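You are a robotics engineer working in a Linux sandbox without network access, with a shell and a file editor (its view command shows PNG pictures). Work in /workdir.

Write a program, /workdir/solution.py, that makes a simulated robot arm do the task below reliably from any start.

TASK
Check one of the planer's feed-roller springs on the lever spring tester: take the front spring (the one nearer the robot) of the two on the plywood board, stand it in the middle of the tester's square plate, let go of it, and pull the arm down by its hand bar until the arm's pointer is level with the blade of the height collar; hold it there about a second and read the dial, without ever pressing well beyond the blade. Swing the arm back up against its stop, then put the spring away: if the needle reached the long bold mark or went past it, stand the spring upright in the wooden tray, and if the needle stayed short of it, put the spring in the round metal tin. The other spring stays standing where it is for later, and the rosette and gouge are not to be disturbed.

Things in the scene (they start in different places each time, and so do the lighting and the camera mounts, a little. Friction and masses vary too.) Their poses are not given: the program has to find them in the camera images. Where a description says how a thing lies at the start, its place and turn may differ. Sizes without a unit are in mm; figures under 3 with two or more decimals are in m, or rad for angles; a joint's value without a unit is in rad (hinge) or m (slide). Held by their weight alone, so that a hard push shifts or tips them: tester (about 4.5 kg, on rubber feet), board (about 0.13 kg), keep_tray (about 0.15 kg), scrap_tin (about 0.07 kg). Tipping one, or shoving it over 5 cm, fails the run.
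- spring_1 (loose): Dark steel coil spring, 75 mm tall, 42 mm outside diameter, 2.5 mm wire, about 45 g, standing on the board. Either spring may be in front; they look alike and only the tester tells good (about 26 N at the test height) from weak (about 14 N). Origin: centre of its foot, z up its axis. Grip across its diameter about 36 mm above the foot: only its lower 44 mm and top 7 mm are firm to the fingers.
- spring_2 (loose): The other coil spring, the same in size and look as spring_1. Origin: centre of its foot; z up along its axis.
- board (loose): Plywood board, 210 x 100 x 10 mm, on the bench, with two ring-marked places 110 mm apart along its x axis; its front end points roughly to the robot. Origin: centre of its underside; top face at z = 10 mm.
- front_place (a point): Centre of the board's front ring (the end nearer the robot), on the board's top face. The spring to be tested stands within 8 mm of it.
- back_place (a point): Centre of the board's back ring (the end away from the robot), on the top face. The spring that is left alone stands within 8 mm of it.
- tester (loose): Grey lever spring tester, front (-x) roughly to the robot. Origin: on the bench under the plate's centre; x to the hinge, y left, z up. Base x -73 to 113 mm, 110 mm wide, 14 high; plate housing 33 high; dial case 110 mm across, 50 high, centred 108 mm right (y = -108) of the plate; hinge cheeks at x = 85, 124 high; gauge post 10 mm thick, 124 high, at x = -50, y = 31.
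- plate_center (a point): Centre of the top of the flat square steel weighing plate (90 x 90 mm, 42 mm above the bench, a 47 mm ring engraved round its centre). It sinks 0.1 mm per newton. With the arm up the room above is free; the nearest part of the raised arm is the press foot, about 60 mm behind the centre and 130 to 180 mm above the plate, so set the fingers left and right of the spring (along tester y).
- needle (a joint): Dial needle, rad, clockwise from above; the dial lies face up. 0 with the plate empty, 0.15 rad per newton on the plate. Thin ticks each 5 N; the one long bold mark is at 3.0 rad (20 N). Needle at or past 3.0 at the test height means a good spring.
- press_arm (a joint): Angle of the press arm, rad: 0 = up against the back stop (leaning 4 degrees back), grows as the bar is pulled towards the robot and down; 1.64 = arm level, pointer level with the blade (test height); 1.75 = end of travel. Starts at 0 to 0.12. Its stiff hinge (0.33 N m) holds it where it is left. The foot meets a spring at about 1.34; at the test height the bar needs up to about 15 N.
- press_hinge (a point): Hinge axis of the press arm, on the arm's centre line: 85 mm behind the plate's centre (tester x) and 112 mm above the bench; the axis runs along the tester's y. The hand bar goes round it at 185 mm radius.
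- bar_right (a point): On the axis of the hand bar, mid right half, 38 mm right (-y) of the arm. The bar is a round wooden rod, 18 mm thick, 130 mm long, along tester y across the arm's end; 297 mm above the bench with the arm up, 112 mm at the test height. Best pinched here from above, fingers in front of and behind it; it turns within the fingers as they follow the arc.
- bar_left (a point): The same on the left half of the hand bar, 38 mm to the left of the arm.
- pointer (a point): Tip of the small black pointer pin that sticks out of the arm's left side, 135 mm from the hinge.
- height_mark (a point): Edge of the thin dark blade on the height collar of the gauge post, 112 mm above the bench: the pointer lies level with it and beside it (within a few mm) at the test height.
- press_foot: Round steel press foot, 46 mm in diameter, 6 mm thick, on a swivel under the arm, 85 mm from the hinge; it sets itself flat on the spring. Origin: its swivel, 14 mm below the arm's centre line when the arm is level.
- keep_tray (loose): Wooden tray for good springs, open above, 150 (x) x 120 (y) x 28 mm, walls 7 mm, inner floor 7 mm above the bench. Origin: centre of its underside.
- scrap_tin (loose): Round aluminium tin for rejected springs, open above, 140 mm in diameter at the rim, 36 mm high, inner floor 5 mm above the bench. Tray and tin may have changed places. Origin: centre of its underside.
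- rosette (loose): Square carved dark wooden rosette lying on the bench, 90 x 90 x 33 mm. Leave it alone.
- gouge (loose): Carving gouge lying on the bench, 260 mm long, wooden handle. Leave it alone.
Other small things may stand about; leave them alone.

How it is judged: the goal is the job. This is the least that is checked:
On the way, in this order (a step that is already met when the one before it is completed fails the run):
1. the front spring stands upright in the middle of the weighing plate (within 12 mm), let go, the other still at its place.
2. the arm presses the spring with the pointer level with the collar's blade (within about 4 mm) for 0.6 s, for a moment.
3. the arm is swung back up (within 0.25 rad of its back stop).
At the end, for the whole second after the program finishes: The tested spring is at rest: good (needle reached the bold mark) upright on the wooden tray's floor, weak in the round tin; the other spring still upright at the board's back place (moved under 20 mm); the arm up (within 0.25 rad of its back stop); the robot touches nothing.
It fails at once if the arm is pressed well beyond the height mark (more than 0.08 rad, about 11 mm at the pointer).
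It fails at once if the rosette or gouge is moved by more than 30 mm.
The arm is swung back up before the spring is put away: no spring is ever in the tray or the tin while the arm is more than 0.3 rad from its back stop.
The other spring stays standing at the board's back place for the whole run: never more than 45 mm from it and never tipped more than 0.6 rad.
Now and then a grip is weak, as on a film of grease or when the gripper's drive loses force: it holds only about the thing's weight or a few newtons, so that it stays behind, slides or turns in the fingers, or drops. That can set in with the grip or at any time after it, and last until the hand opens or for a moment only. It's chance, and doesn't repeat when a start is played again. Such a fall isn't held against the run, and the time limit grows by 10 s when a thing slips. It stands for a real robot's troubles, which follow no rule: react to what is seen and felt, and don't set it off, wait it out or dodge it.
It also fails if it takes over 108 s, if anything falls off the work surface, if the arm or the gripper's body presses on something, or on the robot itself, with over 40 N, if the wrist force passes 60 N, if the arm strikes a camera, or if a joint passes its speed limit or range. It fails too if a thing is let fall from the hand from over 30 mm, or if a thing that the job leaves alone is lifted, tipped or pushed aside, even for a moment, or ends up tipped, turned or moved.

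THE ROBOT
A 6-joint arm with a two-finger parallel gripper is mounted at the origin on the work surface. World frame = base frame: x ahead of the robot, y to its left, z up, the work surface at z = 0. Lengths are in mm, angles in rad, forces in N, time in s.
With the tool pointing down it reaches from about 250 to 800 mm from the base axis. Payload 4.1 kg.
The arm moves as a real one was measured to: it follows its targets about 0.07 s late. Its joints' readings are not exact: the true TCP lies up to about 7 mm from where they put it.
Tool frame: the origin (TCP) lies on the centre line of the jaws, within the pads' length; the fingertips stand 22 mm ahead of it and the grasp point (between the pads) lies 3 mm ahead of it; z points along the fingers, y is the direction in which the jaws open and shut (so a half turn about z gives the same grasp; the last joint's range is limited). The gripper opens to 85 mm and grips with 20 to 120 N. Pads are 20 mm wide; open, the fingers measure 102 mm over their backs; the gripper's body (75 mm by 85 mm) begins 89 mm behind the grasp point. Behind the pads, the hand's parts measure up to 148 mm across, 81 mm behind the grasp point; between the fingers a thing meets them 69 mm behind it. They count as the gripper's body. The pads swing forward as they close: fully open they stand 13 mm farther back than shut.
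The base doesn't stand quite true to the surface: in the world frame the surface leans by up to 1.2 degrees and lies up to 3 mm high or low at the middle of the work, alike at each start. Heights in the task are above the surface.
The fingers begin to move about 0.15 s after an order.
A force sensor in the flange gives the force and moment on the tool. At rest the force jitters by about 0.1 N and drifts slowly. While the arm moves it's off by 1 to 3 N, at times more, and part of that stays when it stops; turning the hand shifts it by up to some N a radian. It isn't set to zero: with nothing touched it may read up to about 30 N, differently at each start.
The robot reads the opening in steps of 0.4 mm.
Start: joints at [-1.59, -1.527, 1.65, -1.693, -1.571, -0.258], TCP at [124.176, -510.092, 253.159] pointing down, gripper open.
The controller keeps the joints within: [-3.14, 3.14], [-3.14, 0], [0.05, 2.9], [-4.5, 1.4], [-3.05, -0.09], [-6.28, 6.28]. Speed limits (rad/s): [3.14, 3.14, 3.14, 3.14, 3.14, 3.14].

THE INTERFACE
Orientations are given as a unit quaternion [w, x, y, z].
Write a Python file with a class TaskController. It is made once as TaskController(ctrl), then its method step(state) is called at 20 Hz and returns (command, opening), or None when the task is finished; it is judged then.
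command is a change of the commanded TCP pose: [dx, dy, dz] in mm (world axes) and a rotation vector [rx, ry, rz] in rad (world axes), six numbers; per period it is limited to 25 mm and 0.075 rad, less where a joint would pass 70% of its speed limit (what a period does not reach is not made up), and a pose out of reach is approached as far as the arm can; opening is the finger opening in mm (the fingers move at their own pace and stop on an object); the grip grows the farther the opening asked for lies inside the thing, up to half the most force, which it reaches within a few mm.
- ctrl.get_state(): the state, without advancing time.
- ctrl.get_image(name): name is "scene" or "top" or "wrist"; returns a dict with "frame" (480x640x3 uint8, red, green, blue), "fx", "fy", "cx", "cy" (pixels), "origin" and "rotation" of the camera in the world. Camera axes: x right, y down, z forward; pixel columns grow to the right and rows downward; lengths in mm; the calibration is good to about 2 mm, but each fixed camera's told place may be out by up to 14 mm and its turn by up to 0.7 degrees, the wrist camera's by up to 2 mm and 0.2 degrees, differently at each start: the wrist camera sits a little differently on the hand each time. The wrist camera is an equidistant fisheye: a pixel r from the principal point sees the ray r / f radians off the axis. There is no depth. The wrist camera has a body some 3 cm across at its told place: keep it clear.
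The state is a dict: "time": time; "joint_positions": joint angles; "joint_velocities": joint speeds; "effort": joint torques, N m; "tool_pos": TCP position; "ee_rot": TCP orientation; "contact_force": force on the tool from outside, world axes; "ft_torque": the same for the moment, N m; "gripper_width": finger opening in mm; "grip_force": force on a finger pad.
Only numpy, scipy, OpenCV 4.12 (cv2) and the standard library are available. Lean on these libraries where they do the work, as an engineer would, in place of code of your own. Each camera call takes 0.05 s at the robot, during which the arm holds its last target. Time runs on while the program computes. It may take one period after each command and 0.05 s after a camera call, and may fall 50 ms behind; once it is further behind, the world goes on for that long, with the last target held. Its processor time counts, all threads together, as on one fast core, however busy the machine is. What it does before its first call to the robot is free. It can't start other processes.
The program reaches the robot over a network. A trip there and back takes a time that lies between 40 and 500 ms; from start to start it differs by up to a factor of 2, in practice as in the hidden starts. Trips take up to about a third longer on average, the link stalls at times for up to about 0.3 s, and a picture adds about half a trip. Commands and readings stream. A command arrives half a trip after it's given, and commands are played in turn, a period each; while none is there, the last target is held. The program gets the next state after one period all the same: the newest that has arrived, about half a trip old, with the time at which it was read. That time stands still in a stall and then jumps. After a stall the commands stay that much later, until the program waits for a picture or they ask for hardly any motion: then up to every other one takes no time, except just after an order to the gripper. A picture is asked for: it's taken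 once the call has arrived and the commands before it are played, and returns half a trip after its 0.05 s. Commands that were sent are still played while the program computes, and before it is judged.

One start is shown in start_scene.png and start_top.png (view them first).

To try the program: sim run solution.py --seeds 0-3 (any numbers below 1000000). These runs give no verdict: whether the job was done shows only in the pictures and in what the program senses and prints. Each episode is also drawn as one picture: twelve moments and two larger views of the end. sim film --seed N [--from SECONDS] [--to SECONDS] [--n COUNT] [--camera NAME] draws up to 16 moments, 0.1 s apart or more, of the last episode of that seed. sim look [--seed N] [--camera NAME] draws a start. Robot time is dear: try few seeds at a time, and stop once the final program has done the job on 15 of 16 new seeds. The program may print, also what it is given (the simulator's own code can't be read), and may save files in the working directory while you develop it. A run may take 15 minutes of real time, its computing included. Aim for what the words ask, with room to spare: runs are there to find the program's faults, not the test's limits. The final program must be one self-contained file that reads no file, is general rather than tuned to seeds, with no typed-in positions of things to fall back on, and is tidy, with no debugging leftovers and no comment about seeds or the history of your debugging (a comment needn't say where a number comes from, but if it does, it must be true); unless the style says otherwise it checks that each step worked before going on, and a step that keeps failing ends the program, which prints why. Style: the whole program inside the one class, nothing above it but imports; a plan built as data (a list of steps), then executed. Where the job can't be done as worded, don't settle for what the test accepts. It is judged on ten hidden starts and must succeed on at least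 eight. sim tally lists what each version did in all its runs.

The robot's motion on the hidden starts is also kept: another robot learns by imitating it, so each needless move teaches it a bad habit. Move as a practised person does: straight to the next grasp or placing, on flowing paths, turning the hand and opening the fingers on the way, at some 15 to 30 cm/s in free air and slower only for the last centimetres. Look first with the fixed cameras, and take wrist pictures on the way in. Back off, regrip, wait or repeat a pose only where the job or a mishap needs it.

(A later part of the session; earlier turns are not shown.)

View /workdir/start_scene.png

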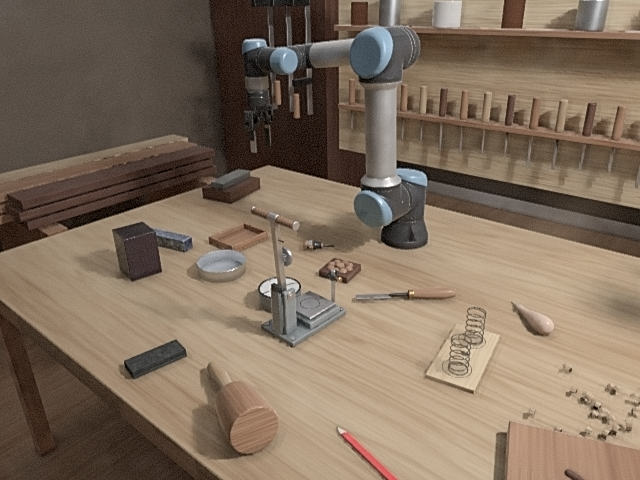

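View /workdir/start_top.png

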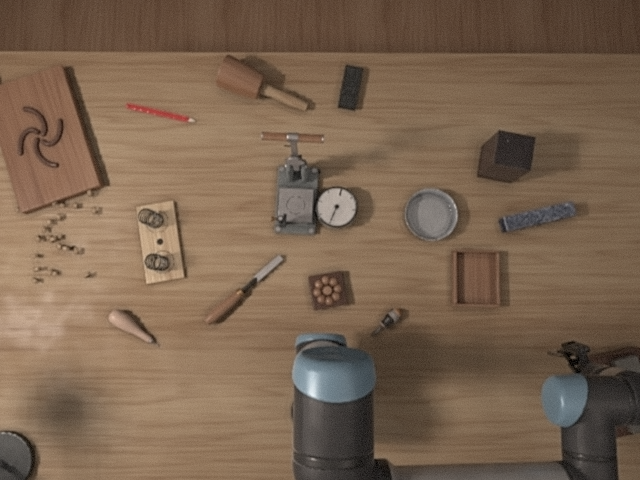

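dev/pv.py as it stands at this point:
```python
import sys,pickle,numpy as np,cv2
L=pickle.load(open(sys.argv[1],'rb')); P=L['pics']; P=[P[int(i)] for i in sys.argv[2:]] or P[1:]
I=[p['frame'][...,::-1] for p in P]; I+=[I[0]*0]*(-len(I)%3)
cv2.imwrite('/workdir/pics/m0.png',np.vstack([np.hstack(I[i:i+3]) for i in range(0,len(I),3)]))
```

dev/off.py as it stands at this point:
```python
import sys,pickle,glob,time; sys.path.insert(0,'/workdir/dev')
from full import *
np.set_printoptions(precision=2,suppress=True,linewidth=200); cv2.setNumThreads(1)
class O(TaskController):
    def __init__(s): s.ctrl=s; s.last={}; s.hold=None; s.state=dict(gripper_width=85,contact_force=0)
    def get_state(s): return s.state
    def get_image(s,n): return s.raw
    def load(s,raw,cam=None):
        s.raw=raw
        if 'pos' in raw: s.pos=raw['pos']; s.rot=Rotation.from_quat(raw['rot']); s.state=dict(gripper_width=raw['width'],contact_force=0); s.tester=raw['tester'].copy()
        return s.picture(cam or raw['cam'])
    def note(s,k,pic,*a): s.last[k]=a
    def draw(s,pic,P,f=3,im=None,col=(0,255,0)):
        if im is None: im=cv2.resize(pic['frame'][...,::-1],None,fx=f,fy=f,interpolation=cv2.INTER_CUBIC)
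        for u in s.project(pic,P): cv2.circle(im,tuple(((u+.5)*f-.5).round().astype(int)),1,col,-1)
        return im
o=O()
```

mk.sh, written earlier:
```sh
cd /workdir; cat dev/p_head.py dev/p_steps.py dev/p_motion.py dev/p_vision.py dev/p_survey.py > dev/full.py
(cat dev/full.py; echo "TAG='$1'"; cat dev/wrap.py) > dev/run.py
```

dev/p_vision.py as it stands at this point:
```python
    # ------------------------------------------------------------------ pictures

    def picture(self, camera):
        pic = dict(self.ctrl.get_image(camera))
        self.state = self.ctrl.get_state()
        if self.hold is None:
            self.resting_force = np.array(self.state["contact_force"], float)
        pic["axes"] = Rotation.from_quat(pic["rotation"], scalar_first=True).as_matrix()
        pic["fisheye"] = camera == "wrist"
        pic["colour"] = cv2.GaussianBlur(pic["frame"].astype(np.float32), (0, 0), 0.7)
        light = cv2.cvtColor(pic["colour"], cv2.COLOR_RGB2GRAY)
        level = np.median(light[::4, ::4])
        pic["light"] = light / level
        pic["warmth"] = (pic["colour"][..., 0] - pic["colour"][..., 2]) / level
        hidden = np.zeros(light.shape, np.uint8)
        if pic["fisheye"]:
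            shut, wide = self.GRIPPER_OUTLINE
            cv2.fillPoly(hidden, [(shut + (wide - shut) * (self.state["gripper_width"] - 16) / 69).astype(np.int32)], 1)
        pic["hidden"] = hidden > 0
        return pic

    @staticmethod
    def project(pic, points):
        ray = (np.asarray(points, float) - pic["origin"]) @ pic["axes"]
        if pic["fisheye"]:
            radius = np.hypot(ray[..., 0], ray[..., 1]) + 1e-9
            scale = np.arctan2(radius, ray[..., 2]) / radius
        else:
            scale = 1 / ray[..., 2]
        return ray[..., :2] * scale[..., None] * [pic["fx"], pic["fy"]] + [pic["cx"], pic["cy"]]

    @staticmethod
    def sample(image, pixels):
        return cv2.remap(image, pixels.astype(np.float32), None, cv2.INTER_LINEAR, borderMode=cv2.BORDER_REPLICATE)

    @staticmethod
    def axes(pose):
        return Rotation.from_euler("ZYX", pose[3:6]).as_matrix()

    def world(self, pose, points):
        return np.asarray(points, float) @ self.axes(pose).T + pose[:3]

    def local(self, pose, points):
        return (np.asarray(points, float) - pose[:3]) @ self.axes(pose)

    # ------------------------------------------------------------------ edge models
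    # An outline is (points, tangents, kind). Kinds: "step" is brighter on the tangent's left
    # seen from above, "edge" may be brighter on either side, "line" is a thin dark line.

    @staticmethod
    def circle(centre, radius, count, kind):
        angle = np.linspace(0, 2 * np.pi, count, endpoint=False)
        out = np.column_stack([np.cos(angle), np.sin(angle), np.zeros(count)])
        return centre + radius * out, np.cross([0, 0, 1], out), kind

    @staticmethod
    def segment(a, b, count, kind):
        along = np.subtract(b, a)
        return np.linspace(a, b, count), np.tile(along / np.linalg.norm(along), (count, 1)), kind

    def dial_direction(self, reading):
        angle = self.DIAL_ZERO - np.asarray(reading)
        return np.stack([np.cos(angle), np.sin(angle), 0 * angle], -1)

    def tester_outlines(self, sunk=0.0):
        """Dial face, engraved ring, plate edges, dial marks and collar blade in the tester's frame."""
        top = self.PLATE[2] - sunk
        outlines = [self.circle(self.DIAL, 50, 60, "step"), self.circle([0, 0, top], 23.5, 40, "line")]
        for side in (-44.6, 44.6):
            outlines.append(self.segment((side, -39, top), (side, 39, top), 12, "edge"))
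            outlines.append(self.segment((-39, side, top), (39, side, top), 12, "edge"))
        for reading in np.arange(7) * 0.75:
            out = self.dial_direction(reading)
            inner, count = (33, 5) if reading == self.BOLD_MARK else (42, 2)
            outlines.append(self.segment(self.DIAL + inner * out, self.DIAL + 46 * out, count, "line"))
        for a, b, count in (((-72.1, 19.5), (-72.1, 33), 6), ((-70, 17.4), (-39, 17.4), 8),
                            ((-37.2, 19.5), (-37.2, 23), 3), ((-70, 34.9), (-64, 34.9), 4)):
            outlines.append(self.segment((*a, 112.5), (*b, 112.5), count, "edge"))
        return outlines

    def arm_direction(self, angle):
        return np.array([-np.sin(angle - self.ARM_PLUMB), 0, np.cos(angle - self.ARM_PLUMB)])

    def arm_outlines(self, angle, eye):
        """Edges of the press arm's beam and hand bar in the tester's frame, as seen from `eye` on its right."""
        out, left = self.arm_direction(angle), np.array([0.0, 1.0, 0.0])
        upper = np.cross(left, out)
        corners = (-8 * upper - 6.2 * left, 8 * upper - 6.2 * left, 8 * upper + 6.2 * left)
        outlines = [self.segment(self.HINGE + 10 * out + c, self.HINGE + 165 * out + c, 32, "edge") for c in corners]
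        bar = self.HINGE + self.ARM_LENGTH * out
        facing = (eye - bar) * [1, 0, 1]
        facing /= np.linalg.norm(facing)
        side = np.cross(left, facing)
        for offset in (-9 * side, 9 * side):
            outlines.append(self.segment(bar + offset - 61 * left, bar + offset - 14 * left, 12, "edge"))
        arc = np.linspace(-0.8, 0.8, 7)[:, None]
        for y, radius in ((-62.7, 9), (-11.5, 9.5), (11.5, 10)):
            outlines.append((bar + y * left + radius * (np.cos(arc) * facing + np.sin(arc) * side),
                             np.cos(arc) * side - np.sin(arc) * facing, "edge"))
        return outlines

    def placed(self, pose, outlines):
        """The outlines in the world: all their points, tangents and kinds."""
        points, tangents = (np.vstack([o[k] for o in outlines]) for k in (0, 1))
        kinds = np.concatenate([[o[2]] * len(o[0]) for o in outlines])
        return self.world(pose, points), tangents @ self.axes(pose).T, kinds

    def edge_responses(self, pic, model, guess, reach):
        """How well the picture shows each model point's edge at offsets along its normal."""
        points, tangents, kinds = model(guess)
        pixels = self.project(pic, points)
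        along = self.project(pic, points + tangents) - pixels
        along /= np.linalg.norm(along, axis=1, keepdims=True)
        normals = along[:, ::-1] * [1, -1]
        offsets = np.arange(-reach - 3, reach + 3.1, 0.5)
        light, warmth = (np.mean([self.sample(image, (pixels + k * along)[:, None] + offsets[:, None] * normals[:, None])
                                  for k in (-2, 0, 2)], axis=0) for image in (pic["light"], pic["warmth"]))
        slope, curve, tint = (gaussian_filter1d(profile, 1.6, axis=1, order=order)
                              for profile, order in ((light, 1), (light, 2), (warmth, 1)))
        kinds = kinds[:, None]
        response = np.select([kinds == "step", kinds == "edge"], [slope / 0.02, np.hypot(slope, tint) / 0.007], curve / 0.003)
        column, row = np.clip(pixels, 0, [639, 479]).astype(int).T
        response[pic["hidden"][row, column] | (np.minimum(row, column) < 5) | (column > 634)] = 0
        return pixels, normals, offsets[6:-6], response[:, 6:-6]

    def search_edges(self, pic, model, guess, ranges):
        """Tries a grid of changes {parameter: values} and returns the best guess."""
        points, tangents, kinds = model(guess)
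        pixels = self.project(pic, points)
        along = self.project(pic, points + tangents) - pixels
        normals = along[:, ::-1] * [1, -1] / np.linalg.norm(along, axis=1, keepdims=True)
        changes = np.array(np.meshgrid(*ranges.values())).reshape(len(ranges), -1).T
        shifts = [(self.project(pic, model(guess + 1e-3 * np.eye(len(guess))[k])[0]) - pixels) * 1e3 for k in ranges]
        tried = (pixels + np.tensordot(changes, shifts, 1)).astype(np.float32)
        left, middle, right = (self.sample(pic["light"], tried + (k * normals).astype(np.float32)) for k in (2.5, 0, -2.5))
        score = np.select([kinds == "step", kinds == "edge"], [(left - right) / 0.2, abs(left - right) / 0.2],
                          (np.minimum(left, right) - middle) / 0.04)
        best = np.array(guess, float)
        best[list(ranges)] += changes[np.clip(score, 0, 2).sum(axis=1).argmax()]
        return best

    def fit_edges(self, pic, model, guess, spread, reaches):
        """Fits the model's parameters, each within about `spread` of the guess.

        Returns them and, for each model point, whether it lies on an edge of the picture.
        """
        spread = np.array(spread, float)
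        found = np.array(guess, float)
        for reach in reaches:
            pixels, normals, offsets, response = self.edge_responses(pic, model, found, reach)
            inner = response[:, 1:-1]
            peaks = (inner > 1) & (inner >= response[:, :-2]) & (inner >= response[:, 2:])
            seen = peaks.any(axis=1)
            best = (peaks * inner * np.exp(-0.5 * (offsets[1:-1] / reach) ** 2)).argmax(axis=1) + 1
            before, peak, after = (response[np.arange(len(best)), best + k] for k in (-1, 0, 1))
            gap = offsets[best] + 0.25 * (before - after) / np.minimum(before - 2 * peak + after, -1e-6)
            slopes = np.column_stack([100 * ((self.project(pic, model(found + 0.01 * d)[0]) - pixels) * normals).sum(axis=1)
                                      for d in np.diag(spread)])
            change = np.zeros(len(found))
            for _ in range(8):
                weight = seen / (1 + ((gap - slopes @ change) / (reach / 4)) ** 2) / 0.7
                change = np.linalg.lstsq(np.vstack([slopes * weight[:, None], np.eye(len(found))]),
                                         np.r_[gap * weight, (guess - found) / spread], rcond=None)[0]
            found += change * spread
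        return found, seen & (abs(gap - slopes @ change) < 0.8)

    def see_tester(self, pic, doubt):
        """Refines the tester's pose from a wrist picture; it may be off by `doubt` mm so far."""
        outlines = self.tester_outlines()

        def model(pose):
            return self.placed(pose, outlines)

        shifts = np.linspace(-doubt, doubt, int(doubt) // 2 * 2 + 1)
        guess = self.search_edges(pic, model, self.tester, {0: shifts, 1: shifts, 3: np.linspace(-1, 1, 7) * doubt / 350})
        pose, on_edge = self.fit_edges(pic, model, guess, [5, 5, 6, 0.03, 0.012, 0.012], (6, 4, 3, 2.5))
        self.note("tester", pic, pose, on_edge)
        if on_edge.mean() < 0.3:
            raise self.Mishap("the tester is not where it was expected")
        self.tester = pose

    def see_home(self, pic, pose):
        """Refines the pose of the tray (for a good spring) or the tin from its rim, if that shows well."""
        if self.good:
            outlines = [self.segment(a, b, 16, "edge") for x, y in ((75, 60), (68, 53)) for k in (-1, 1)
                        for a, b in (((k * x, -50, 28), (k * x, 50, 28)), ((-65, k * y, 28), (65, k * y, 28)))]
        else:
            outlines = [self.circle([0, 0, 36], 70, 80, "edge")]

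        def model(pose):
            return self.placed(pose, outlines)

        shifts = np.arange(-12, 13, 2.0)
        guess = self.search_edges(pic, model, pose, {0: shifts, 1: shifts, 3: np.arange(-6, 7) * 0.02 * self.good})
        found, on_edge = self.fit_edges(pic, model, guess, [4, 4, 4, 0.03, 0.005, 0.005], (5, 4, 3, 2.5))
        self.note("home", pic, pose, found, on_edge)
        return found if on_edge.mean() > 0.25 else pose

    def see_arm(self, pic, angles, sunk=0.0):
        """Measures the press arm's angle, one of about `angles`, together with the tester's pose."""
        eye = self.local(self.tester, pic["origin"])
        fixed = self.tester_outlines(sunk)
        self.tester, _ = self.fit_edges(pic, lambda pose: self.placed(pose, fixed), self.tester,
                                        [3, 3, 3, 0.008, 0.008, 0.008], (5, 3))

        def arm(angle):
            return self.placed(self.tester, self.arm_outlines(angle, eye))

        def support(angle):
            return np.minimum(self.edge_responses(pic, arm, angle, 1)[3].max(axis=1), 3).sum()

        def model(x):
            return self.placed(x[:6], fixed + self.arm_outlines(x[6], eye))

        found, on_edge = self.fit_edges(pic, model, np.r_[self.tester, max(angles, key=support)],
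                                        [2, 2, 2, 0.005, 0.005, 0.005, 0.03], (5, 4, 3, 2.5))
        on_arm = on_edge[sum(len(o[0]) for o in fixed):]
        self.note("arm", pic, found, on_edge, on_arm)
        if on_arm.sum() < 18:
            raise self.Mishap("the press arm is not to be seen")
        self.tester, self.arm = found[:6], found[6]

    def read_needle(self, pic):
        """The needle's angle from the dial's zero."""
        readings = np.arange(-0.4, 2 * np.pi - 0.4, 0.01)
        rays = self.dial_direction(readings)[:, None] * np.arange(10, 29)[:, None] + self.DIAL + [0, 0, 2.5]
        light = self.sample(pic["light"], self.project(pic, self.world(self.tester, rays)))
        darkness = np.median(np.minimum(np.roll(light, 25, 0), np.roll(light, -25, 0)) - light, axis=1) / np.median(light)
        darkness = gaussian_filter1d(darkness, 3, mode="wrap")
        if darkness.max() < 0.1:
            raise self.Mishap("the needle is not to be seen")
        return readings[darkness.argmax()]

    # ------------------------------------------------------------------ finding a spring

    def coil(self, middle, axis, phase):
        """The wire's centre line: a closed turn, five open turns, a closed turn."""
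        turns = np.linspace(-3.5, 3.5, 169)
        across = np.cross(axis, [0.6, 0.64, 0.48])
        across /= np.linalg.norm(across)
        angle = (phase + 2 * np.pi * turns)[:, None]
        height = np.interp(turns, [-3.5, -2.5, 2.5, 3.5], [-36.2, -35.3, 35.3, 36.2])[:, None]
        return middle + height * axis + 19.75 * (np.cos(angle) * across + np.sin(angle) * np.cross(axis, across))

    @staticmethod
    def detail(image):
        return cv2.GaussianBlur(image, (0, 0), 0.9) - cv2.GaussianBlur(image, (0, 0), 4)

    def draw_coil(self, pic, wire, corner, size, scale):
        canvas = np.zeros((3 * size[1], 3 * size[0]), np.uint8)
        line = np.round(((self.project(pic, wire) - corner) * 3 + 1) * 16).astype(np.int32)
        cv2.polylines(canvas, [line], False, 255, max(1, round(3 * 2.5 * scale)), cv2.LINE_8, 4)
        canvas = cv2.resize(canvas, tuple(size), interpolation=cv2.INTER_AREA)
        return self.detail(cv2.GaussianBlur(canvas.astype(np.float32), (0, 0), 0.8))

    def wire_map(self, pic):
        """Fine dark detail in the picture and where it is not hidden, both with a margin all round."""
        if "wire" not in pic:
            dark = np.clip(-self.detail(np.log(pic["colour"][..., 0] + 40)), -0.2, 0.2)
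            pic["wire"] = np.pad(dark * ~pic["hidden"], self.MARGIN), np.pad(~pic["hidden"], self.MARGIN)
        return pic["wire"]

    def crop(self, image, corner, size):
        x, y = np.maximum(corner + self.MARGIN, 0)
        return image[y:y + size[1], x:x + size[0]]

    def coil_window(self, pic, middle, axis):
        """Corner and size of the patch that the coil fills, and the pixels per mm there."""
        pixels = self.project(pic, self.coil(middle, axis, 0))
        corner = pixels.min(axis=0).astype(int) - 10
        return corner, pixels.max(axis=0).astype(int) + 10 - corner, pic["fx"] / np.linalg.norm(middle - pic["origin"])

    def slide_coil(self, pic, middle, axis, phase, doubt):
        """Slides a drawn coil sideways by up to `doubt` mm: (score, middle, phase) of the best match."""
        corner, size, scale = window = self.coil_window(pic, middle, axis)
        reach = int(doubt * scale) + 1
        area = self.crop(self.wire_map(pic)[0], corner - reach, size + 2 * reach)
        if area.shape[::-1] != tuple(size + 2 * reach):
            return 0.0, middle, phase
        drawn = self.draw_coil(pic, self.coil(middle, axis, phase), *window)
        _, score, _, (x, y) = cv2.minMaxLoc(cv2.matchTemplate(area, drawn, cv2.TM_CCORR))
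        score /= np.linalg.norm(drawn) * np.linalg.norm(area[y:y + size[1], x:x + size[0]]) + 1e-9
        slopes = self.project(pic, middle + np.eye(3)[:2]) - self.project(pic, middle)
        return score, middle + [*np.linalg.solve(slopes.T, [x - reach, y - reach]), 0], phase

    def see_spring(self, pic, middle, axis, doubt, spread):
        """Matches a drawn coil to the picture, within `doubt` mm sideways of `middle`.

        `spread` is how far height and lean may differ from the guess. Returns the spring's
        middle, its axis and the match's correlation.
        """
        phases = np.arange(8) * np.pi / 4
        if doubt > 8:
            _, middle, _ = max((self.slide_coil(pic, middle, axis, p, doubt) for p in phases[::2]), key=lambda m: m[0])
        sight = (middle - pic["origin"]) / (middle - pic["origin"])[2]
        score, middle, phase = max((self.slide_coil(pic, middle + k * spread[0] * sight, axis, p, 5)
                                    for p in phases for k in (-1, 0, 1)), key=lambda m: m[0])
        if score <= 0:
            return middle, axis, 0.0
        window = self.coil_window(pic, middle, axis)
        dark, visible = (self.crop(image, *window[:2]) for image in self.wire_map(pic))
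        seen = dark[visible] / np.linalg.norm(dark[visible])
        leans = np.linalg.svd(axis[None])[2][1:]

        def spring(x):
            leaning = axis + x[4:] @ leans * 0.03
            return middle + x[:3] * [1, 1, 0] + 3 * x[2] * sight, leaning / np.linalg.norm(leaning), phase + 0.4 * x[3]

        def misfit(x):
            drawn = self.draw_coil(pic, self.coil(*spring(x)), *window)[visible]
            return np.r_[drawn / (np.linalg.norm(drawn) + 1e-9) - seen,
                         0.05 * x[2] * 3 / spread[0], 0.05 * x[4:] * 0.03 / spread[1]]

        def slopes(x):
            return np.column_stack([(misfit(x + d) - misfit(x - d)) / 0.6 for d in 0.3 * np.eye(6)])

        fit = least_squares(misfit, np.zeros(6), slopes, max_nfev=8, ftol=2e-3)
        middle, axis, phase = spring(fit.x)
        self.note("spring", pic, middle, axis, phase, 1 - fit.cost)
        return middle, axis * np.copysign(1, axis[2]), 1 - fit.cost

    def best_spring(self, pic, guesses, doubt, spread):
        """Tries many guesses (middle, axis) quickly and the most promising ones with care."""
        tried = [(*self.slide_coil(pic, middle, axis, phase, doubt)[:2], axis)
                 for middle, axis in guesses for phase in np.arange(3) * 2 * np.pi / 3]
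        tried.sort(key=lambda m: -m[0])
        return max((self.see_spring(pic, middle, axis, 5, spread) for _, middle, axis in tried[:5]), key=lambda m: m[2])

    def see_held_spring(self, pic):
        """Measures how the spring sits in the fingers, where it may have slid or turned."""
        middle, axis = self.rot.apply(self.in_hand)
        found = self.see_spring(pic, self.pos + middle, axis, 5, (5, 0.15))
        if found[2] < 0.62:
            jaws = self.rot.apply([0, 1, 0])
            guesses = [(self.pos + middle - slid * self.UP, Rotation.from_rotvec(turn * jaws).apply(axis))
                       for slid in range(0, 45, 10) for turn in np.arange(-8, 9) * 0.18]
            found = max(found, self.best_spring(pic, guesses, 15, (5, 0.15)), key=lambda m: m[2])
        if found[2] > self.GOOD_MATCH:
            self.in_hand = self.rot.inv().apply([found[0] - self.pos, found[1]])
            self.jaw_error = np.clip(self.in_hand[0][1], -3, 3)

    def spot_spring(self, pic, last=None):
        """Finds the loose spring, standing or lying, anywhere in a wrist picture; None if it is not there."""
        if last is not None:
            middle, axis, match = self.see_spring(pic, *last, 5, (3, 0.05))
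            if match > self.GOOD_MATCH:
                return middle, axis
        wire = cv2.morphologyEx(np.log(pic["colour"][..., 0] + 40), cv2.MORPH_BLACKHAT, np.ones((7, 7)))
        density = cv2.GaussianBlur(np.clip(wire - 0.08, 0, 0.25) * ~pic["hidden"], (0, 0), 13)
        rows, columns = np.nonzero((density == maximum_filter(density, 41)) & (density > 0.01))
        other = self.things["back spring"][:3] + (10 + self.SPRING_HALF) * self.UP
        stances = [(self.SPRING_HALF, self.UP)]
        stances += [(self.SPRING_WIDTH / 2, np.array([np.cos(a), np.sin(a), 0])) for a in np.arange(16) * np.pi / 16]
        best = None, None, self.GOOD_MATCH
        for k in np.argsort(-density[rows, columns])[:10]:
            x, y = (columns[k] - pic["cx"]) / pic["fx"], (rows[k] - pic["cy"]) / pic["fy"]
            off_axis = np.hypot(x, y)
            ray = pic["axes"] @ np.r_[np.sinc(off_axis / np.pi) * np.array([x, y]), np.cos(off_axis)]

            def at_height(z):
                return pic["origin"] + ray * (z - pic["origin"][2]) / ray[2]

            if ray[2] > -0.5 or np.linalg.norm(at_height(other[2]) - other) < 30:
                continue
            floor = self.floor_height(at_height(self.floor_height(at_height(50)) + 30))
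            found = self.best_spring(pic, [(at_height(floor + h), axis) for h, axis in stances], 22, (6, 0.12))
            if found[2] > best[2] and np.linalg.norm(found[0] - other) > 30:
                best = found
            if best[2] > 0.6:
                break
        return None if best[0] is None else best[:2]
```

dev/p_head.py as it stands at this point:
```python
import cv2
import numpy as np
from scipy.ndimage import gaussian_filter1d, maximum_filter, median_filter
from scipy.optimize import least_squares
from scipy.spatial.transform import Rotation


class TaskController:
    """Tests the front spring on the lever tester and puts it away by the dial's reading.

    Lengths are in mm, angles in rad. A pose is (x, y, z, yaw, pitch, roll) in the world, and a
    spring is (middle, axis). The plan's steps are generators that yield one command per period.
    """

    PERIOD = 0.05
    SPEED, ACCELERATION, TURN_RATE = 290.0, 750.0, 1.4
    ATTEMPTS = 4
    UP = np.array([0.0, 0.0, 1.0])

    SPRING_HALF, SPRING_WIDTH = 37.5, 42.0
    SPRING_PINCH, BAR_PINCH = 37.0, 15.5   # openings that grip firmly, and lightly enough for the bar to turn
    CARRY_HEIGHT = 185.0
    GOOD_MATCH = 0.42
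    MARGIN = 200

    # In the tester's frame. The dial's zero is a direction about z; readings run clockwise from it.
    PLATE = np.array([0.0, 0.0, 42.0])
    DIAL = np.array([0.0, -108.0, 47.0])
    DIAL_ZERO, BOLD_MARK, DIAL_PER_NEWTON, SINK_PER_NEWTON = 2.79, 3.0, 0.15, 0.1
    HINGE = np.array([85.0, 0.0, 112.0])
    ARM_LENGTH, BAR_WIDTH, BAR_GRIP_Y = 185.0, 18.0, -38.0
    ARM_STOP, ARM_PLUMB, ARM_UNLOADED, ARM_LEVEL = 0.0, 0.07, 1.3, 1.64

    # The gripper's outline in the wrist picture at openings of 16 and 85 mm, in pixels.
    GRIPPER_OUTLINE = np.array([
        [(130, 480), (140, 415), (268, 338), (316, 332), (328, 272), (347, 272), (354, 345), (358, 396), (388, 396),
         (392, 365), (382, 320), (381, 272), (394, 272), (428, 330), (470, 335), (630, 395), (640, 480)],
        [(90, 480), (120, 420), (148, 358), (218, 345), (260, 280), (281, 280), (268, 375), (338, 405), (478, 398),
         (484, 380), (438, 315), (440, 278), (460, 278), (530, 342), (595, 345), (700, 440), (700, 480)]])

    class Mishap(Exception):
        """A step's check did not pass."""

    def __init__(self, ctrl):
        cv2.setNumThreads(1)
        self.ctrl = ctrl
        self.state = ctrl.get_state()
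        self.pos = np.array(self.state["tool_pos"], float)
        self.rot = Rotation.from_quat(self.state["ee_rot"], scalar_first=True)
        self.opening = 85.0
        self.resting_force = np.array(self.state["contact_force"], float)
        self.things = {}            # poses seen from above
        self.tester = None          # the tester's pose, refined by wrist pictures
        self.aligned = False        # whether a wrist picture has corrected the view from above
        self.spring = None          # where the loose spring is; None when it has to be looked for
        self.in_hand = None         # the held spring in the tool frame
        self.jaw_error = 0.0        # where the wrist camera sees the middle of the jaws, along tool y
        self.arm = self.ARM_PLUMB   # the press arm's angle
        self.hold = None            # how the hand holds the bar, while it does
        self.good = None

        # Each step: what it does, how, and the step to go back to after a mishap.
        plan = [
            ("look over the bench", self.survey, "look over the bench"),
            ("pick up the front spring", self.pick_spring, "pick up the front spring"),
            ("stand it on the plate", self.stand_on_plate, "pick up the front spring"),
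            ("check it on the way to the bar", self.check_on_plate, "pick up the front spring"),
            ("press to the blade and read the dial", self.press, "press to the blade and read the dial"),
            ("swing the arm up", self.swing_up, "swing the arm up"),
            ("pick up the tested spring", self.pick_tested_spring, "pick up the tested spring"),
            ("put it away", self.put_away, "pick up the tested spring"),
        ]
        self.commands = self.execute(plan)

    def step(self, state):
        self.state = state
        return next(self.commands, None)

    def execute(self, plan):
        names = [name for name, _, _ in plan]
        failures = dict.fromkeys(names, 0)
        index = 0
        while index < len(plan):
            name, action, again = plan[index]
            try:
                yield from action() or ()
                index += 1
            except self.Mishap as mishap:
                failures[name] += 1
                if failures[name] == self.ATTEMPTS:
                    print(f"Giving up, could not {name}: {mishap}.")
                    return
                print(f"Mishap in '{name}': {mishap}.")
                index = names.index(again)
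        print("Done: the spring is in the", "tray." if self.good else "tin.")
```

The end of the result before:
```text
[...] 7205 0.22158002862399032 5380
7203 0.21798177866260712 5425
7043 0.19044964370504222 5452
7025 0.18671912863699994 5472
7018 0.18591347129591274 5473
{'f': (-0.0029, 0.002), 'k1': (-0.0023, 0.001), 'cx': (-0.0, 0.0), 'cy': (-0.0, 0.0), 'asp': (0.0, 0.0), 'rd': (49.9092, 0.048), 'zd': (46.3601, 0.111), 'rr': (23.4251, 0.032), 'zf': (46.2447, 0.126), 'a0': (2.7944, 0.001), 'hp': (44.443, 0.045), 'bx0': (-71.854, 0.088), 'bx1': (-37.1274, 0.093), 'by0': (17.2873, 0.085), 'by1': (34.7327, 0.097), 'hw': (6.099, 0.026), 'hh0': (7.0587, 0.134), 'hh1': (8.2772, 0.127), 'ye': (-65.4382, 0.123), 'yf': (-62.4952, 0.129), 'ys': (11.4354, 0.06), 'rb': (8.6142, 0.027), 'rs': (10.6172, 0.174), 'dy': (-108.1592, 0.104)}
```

```bash
cd /workdir; python3 - <<'E'
s=open('dev/p_vision.py').read()
s=s.replace("self.DIAL, 50, 60","self.DIAL, 49.9, 60").replace("23.5, 40","23.4, 40").replace("(-44.6, 44.6)","(-44.4, 44.4)").replace("-72.1","-71.8").replace("17.4","17.3").replace("-37.2","-37.1").replace("34.9","34.8")
s=s.replace("(-8 * upper - 6.2 * left, 8 * upper - 6.2 * left, 8 * upper + 6.2 * left)","(-7.1 * upper - 6.1 * left, 8.3 * upper - 6.1 * left, 8.3 * upper + 6.1 * left)")
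s=s.replace("(-9 * side, 9 * side)","(-8.6 * side, 8.6 * side)").replace("((-62.7, 9), (-11.5, 9.5), (11.5, 10))","((-65.4, -9.3), (-65.4, 9.3), (-62.5, 9.3), (-11.5, 10.7), (11.5, 10.7))")
open('dev/p_vision.py','w').write(s)
s=open('dev/p_head.py').read()
s=s.replace("-108.0, 47.0","-108.0, 46.4"); open('dev/p_head.py','w').write(s)
E
sh dev/mk.sh cal; cp dev/run.py dev/cal.py; cat >> dev/cal.py <<'E'
    def execute(s,plan):
        s.survey(); T=lambda *p:s.world(s.tester,p)
        yield from s.travel(T(-45,25,185),s.hand_down(s.tester[3]+np.pi),fingers=[(0.5,62)])
        s.see_tester(s.picture('wrist'),30)
        yield from s.move(T(0,0,165))
        yield from s.look_at_bar(); yield from s.take_bar(); yield from s.swing(1.65)
        yield from s.read_tester()
        yield from s.release(18,62); s.hold=None
        yield from s.wait(lambda:False,.3); s.see_arm(s.picture('wrist'),np.arange(1.5,1.75,.008))
        yield from s.look_at_bar(.5)
        yield from s.move(T(-190,-20,200),rot=s.hand_down(s.tester[3]+np.pi))
        yield from s.move(T(-170,20,150),rot=s.hand_down(s.tester[3]+np.pi)*Rotation.from_euler('y',-.6))
        yield from s.wait(lambda:False,.3); s.picture('wrist'); s.picture('scene')
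        yield from s.move(T(-190,-20,200),rot=s.hand_down(s.tester[3]+np.pi))
        yield from s.move(T(-100,-38,170),rot=s.hand_down(s.tester[3]-np.pi/2))
        yield from s.look_at_bar(.5); yield from s.take_bar(); yield from s.swing(1.32)
        yield from s.take_bar(); yield from s.swing(.8)
        yield from s.take_bar(); yield from s.swing_up(); yield from s.look_at_bar()
E
sim run dev/cal.py --seeds 2-3; python3 dev/pv.py $(ls data/r_cal*|head -1)
```

View /workdir/pics/m0.png

```text
seed 2: ran (29.49 s, 1.14 s of it while the program computed)
  peaks (forces smoothed over 0.04 s; joint_speed as a share of its limit): {'wrist_N': 29.42, 'joint_speed': 0.7}
  printed:
    /workdir/data/r_cal_67594.pkl
    {'tester': 5.1, 'tin': 1.8, 'tray': 2.4, 'board': 3.0, 'front spring': 4.0, 'back spring': 3.0}
    3.7 tester 1 [633.89  35.27   7.53  -2.82  -0.71   0.85] (150, 186)
    6.3 arm 2 [633.46  36.91   6.99  -2.69  -1.08   0.56   9.25] (254, 341) (92, 155)
    9.8 arm 3 [634.06  35.27   7.55  -2.91  -0.83   0.9  167.15] (200, 341) (73, 155)
      hand 1.650 arm 1.671 needle -0.02 [ 0.   -0.11] [ 5.08 -2.93  2.67]
    10.7 arm 4 [634.13  35.14   7.93  -2.86  -0.77   0.96 175.1 ] (226, 341) (103, 155)
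    11.4 arm 5 [633.86  35.07   8.03  -2.83  -0.67   0.95 175.09] (224, 341) (108, 155)
    17.5 arm 8 [633.93  35.08   7.83  -2.83  -0.67   0.89 175.12] (225, 341) (108, 155)
    20.9 arm 9 [633.72  34.98   8.18  -2.87  -0.75   0.77 175.33] (228, 341) (94, 155)
    24.6 arm 10 [634.99  35.1    7.23  -2.87  -0.8    0.55  84.11] (250, 341) (102, 155)
    28.1 arm 11 [634.75  36.7    7.91  -2.65  -0.99   0.59  -0.66] (253, 341) (100, 155)
seed 3: ran (28.56 s, 1.12 s of it while the program computed)
  peaks (forces smoothed over 0.04 s; joint_speed as a share of its limit): {'wrist_N': 27.15, 'joint_speed': 0.6}
  printed:
    /workdir/data/r_cal_79700.pkl
    {'tester': 5.2, 'tin': 1.8, 'tray': 2.1, 'board': 3.4, 'front spring': 4.1, 'back spring': 3.7}
    3.5 tester 1 [609.73  37.97   8.99   8.18  -0.91   0.67] (151, 186)
    6.1 arm 2 [611.8   39.41   8.53   8.25  -1.19   0.42  10.62] (249, 341) (79, 155)
    9.5 arm 3 [612.06  37.8    8.65   8.08  -1.06   0.64 162.48] (195, 341) (72, 155)
      hand 1.650 arm 1.625 needle -0.01 [ 0.03 -0.28] [-5.63 -5.51  2.2 ]
    10.3 arm 4 [611.89  37.7    8.97   8.11  -1.05   0.73 175.19] (217, 341) (99, 155)
    11.0 arm 5 [611.74  37.58   8.86   8.14  -0.96   0.59 175.16] (221, 341) (105, 155)
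    16.9 arm 8 [611.75  37.58   8.85   8.14  -0.93   0.56 175.15] (226, 341) (109, 155)
    20.0 arm 9 [611.62  37.43   8.97   8.15  -0.8    0.47 174.  ] (248, 341) (122, 155)
    23.6 arm 10 [616.04  38.37   7.54   7.78  -1.13   0.49  85.55] (248, 341) (93, 155)
    27.2 arm 11 [615.86  39.71   8.44   8.02  -1.5    0.48  -1.27] (276, 341) (113, 155)
seed 2 drawn, picture: /workdir/pics/film_29_2.png
seed 3 drawn, picture: /workdir/pics/film_29_3.png
2 run
```

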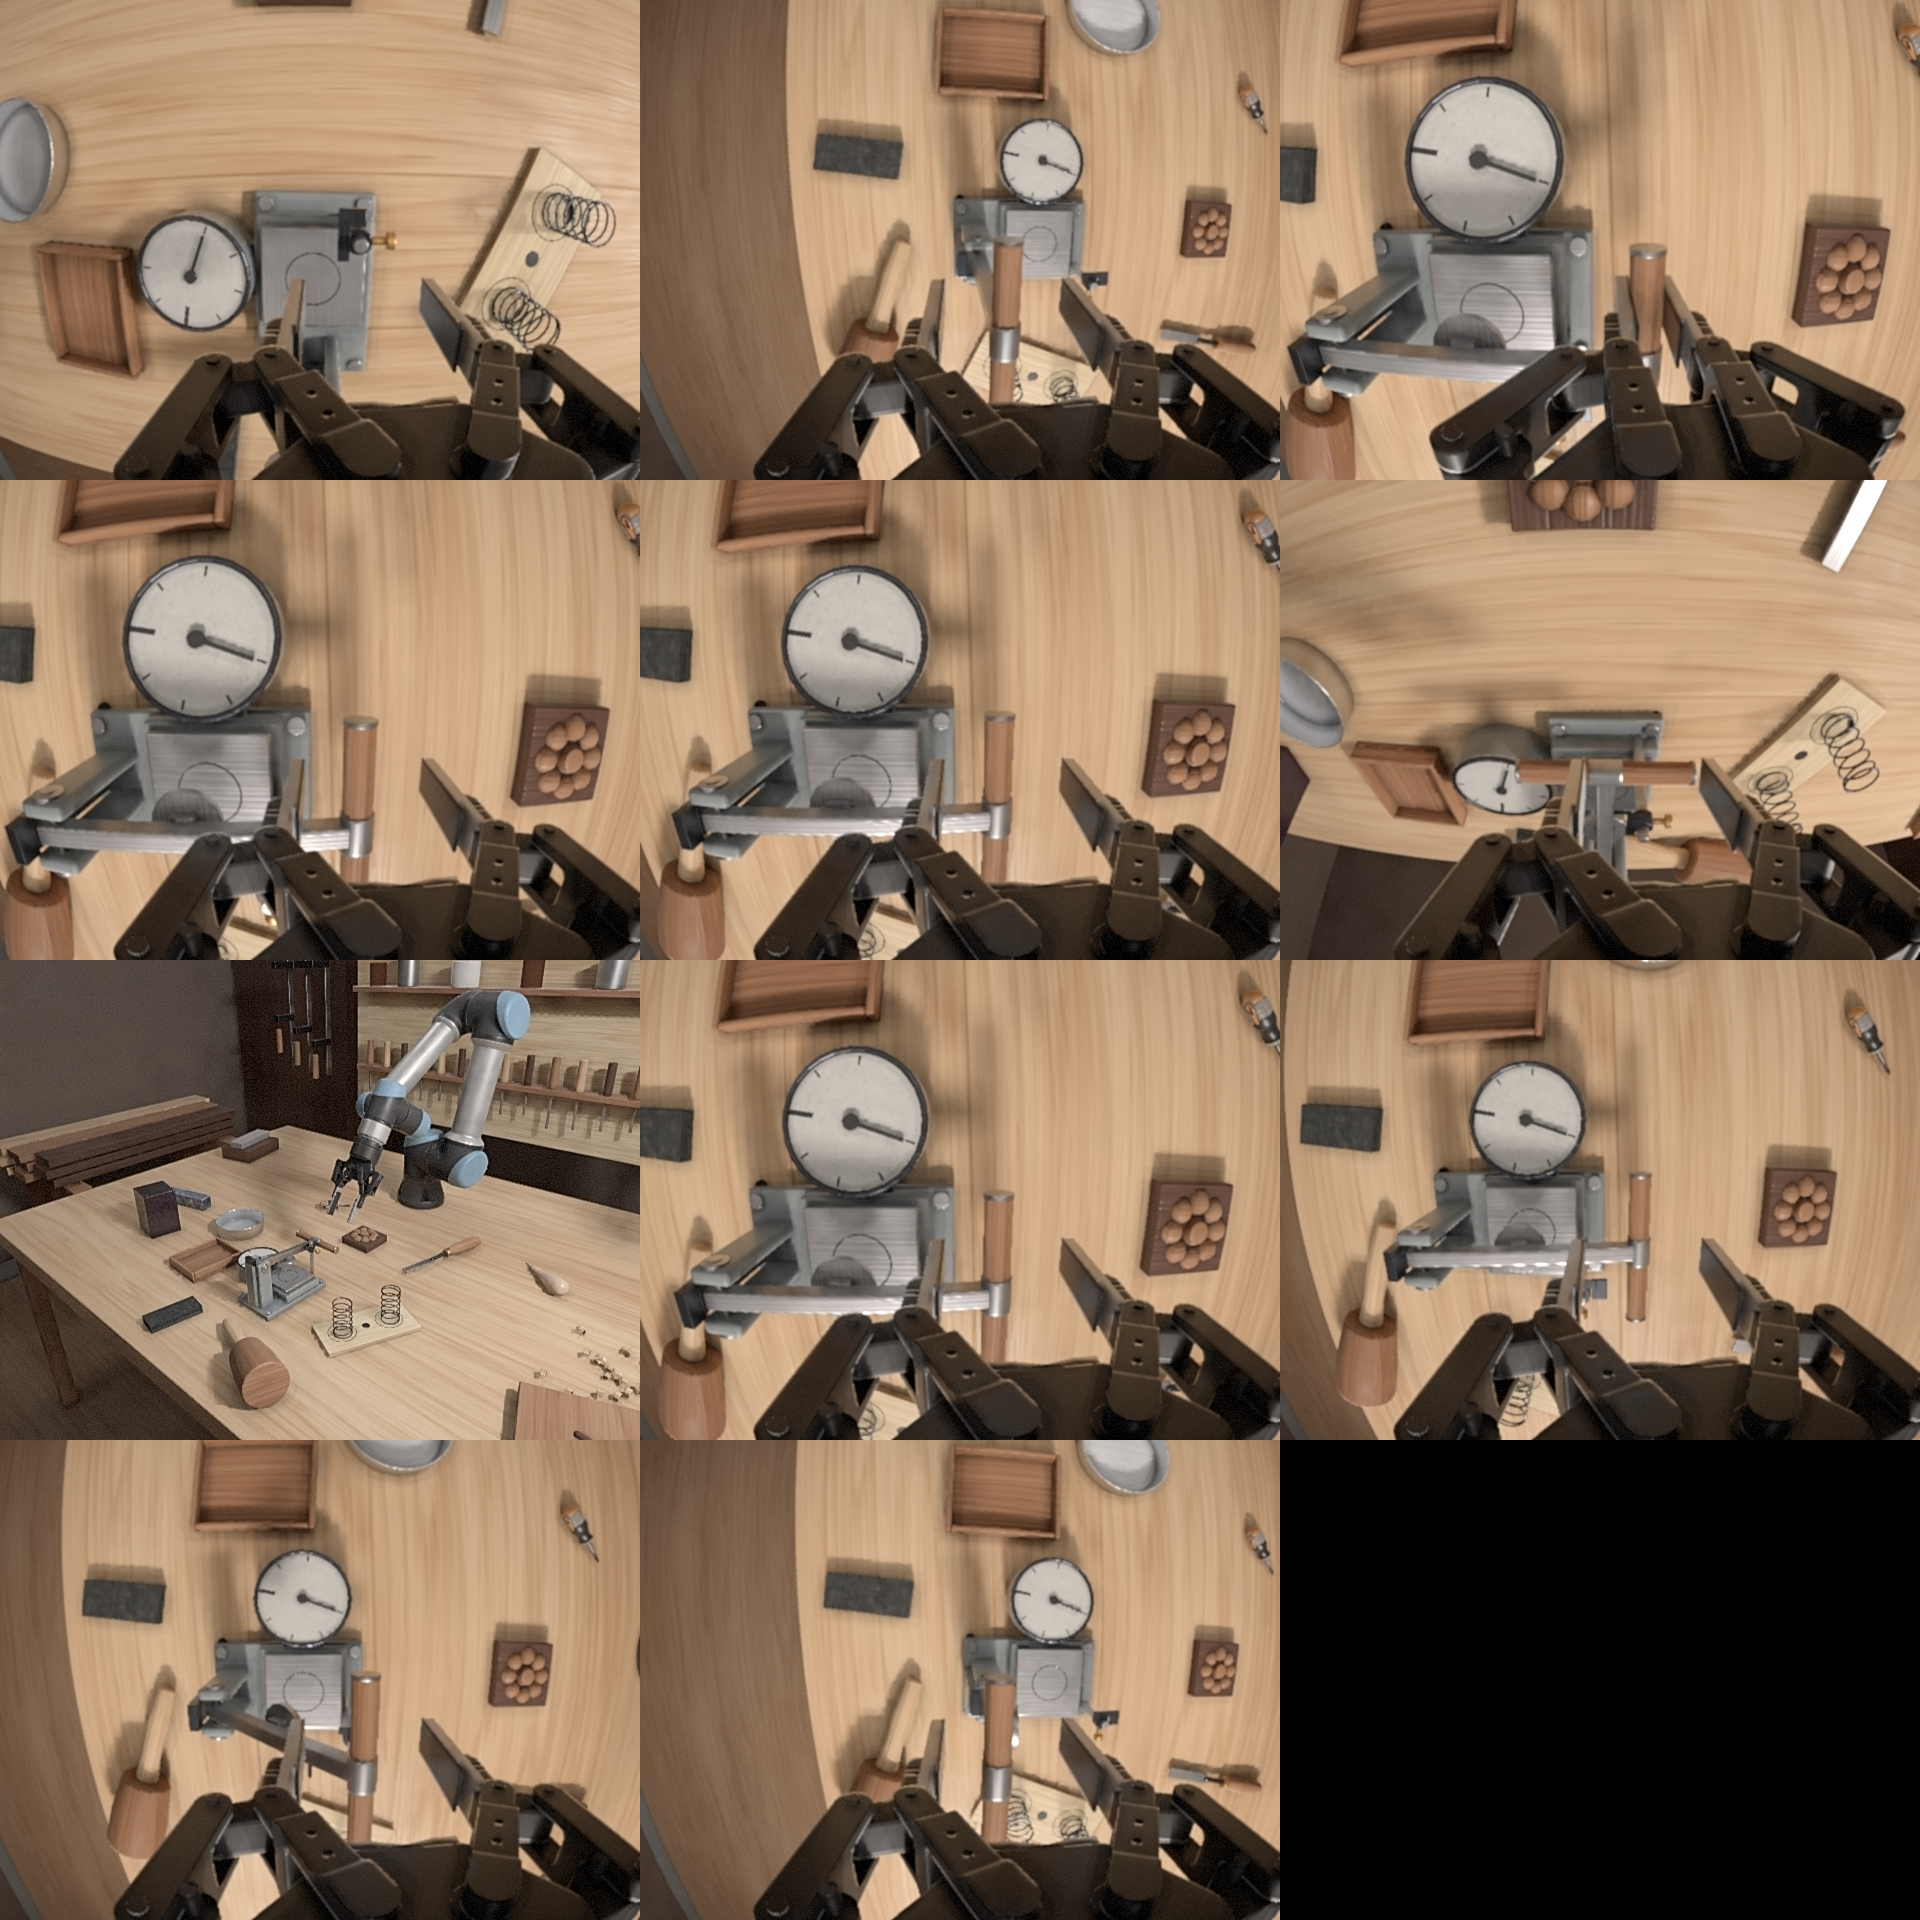

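```bash
cd /workdir; cat > dev/t5.py <<'E'
from off import *
ims=[]
for f in sorted(glob.glob('data/r_[bc]_*')):
    L=pickle.load(open(f,'rb')); n=len(L['pics']); G=np.array(L['log'])
    def touch(i):
        S=G[(G[:,0]>L['pics'][i]['t']+.2)&(G[:,0]<L['pics'][i+1]['t'])]; k=np.argmax((S[:,6]-S[0,6]>3)&(S[:,3]<S[0,3]-40)); 
        z=S[k,3]+(S[k,6]-S[0,6])/40
        m=[x[2][0] for x in L['notes'] if x[:2]==('spring',i)][0]; return z+m[2]-L['pics'][i]['pos'][2]-37.5
    p=o.load(L['pics'][2]); o.see_tester(p,18); T=o.tester.copy(); print('plate err',round(touch(2)-T[2]-42,1),end=' ')
    th=L['notes'][0][2][0]; pos=L['pics'][n-2]['pos']; good=np.linalg.norm(th['tray'][1][:2]-pos[:2])<60; o.good=good
    p=o.load(L['pics'][n-2]); o.tester=T; h=th['tray' if good else 'tin'][1].copy(); h[:2]=pos[:2]; h[2]=o.bench_height(h); x=o.see_home(p,h); zt=touch(n-2)-(7 if good else 5)
    print('good',good,'true %.1f plane %.1f rim %.1f'%(zt,h[2],x[2]),end=' ')
    def m(x):
        if good: return o.placed(x,[o.segment(a,b,16,'edge') for X,Y in (x[6:8],x[8:10]) for k in (-1,1) for a,b in (((k*X,-50,28),(k*X,50,28)),((-65,k*Y,28),(65,k*Y,28)))])
        return o.placed(x,[o.circle([0,0,36],x[6],80,'edge')])
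    x[2]=zt; y,on=o.fit_edges(p,m,np.r_[x,[75,60,68,53] if good else [70]],[3,3,.01,.03,.005,.005]+[2]*(4 if good else 1),(4,3,3,2.5)); print(y[6:],on.mean())
    ims.append(o.draw(p,m(y)[0],2)[220:760,400:1020])
cv2.imwrite('pics/z.png',np.vstack([np.hstack(ims[:3]),np.hstack(ims[3:])]))
E
python3 dev/t5.py
```

View /workdir/pics/z.png

```text
plate err 1.3 good True true 2.8 plane 2.8 rim -1.3 [75.22 58.53 68.99 52.84] 0.65625
plate err -1.1 good False true 1.6 plane 1.4 rim -2.7 [68.71] 0.5625
plate err -0.8 good True true -0.3 plane -1.6 rim -2.2 [74.53 60.63 68.93 51.95] 0.5234375
plate err -1.6 good False true 0.3 plane 0.1 rim 0.0 [69.88] 0.725
plate err -1.6 good False true 2.2 plane 1.4 rim -2.5 [68.59] 0.55
plate err -2.1 good False true 5.1 plane 5.4 rim 0.5 [68.68] 0.6
```

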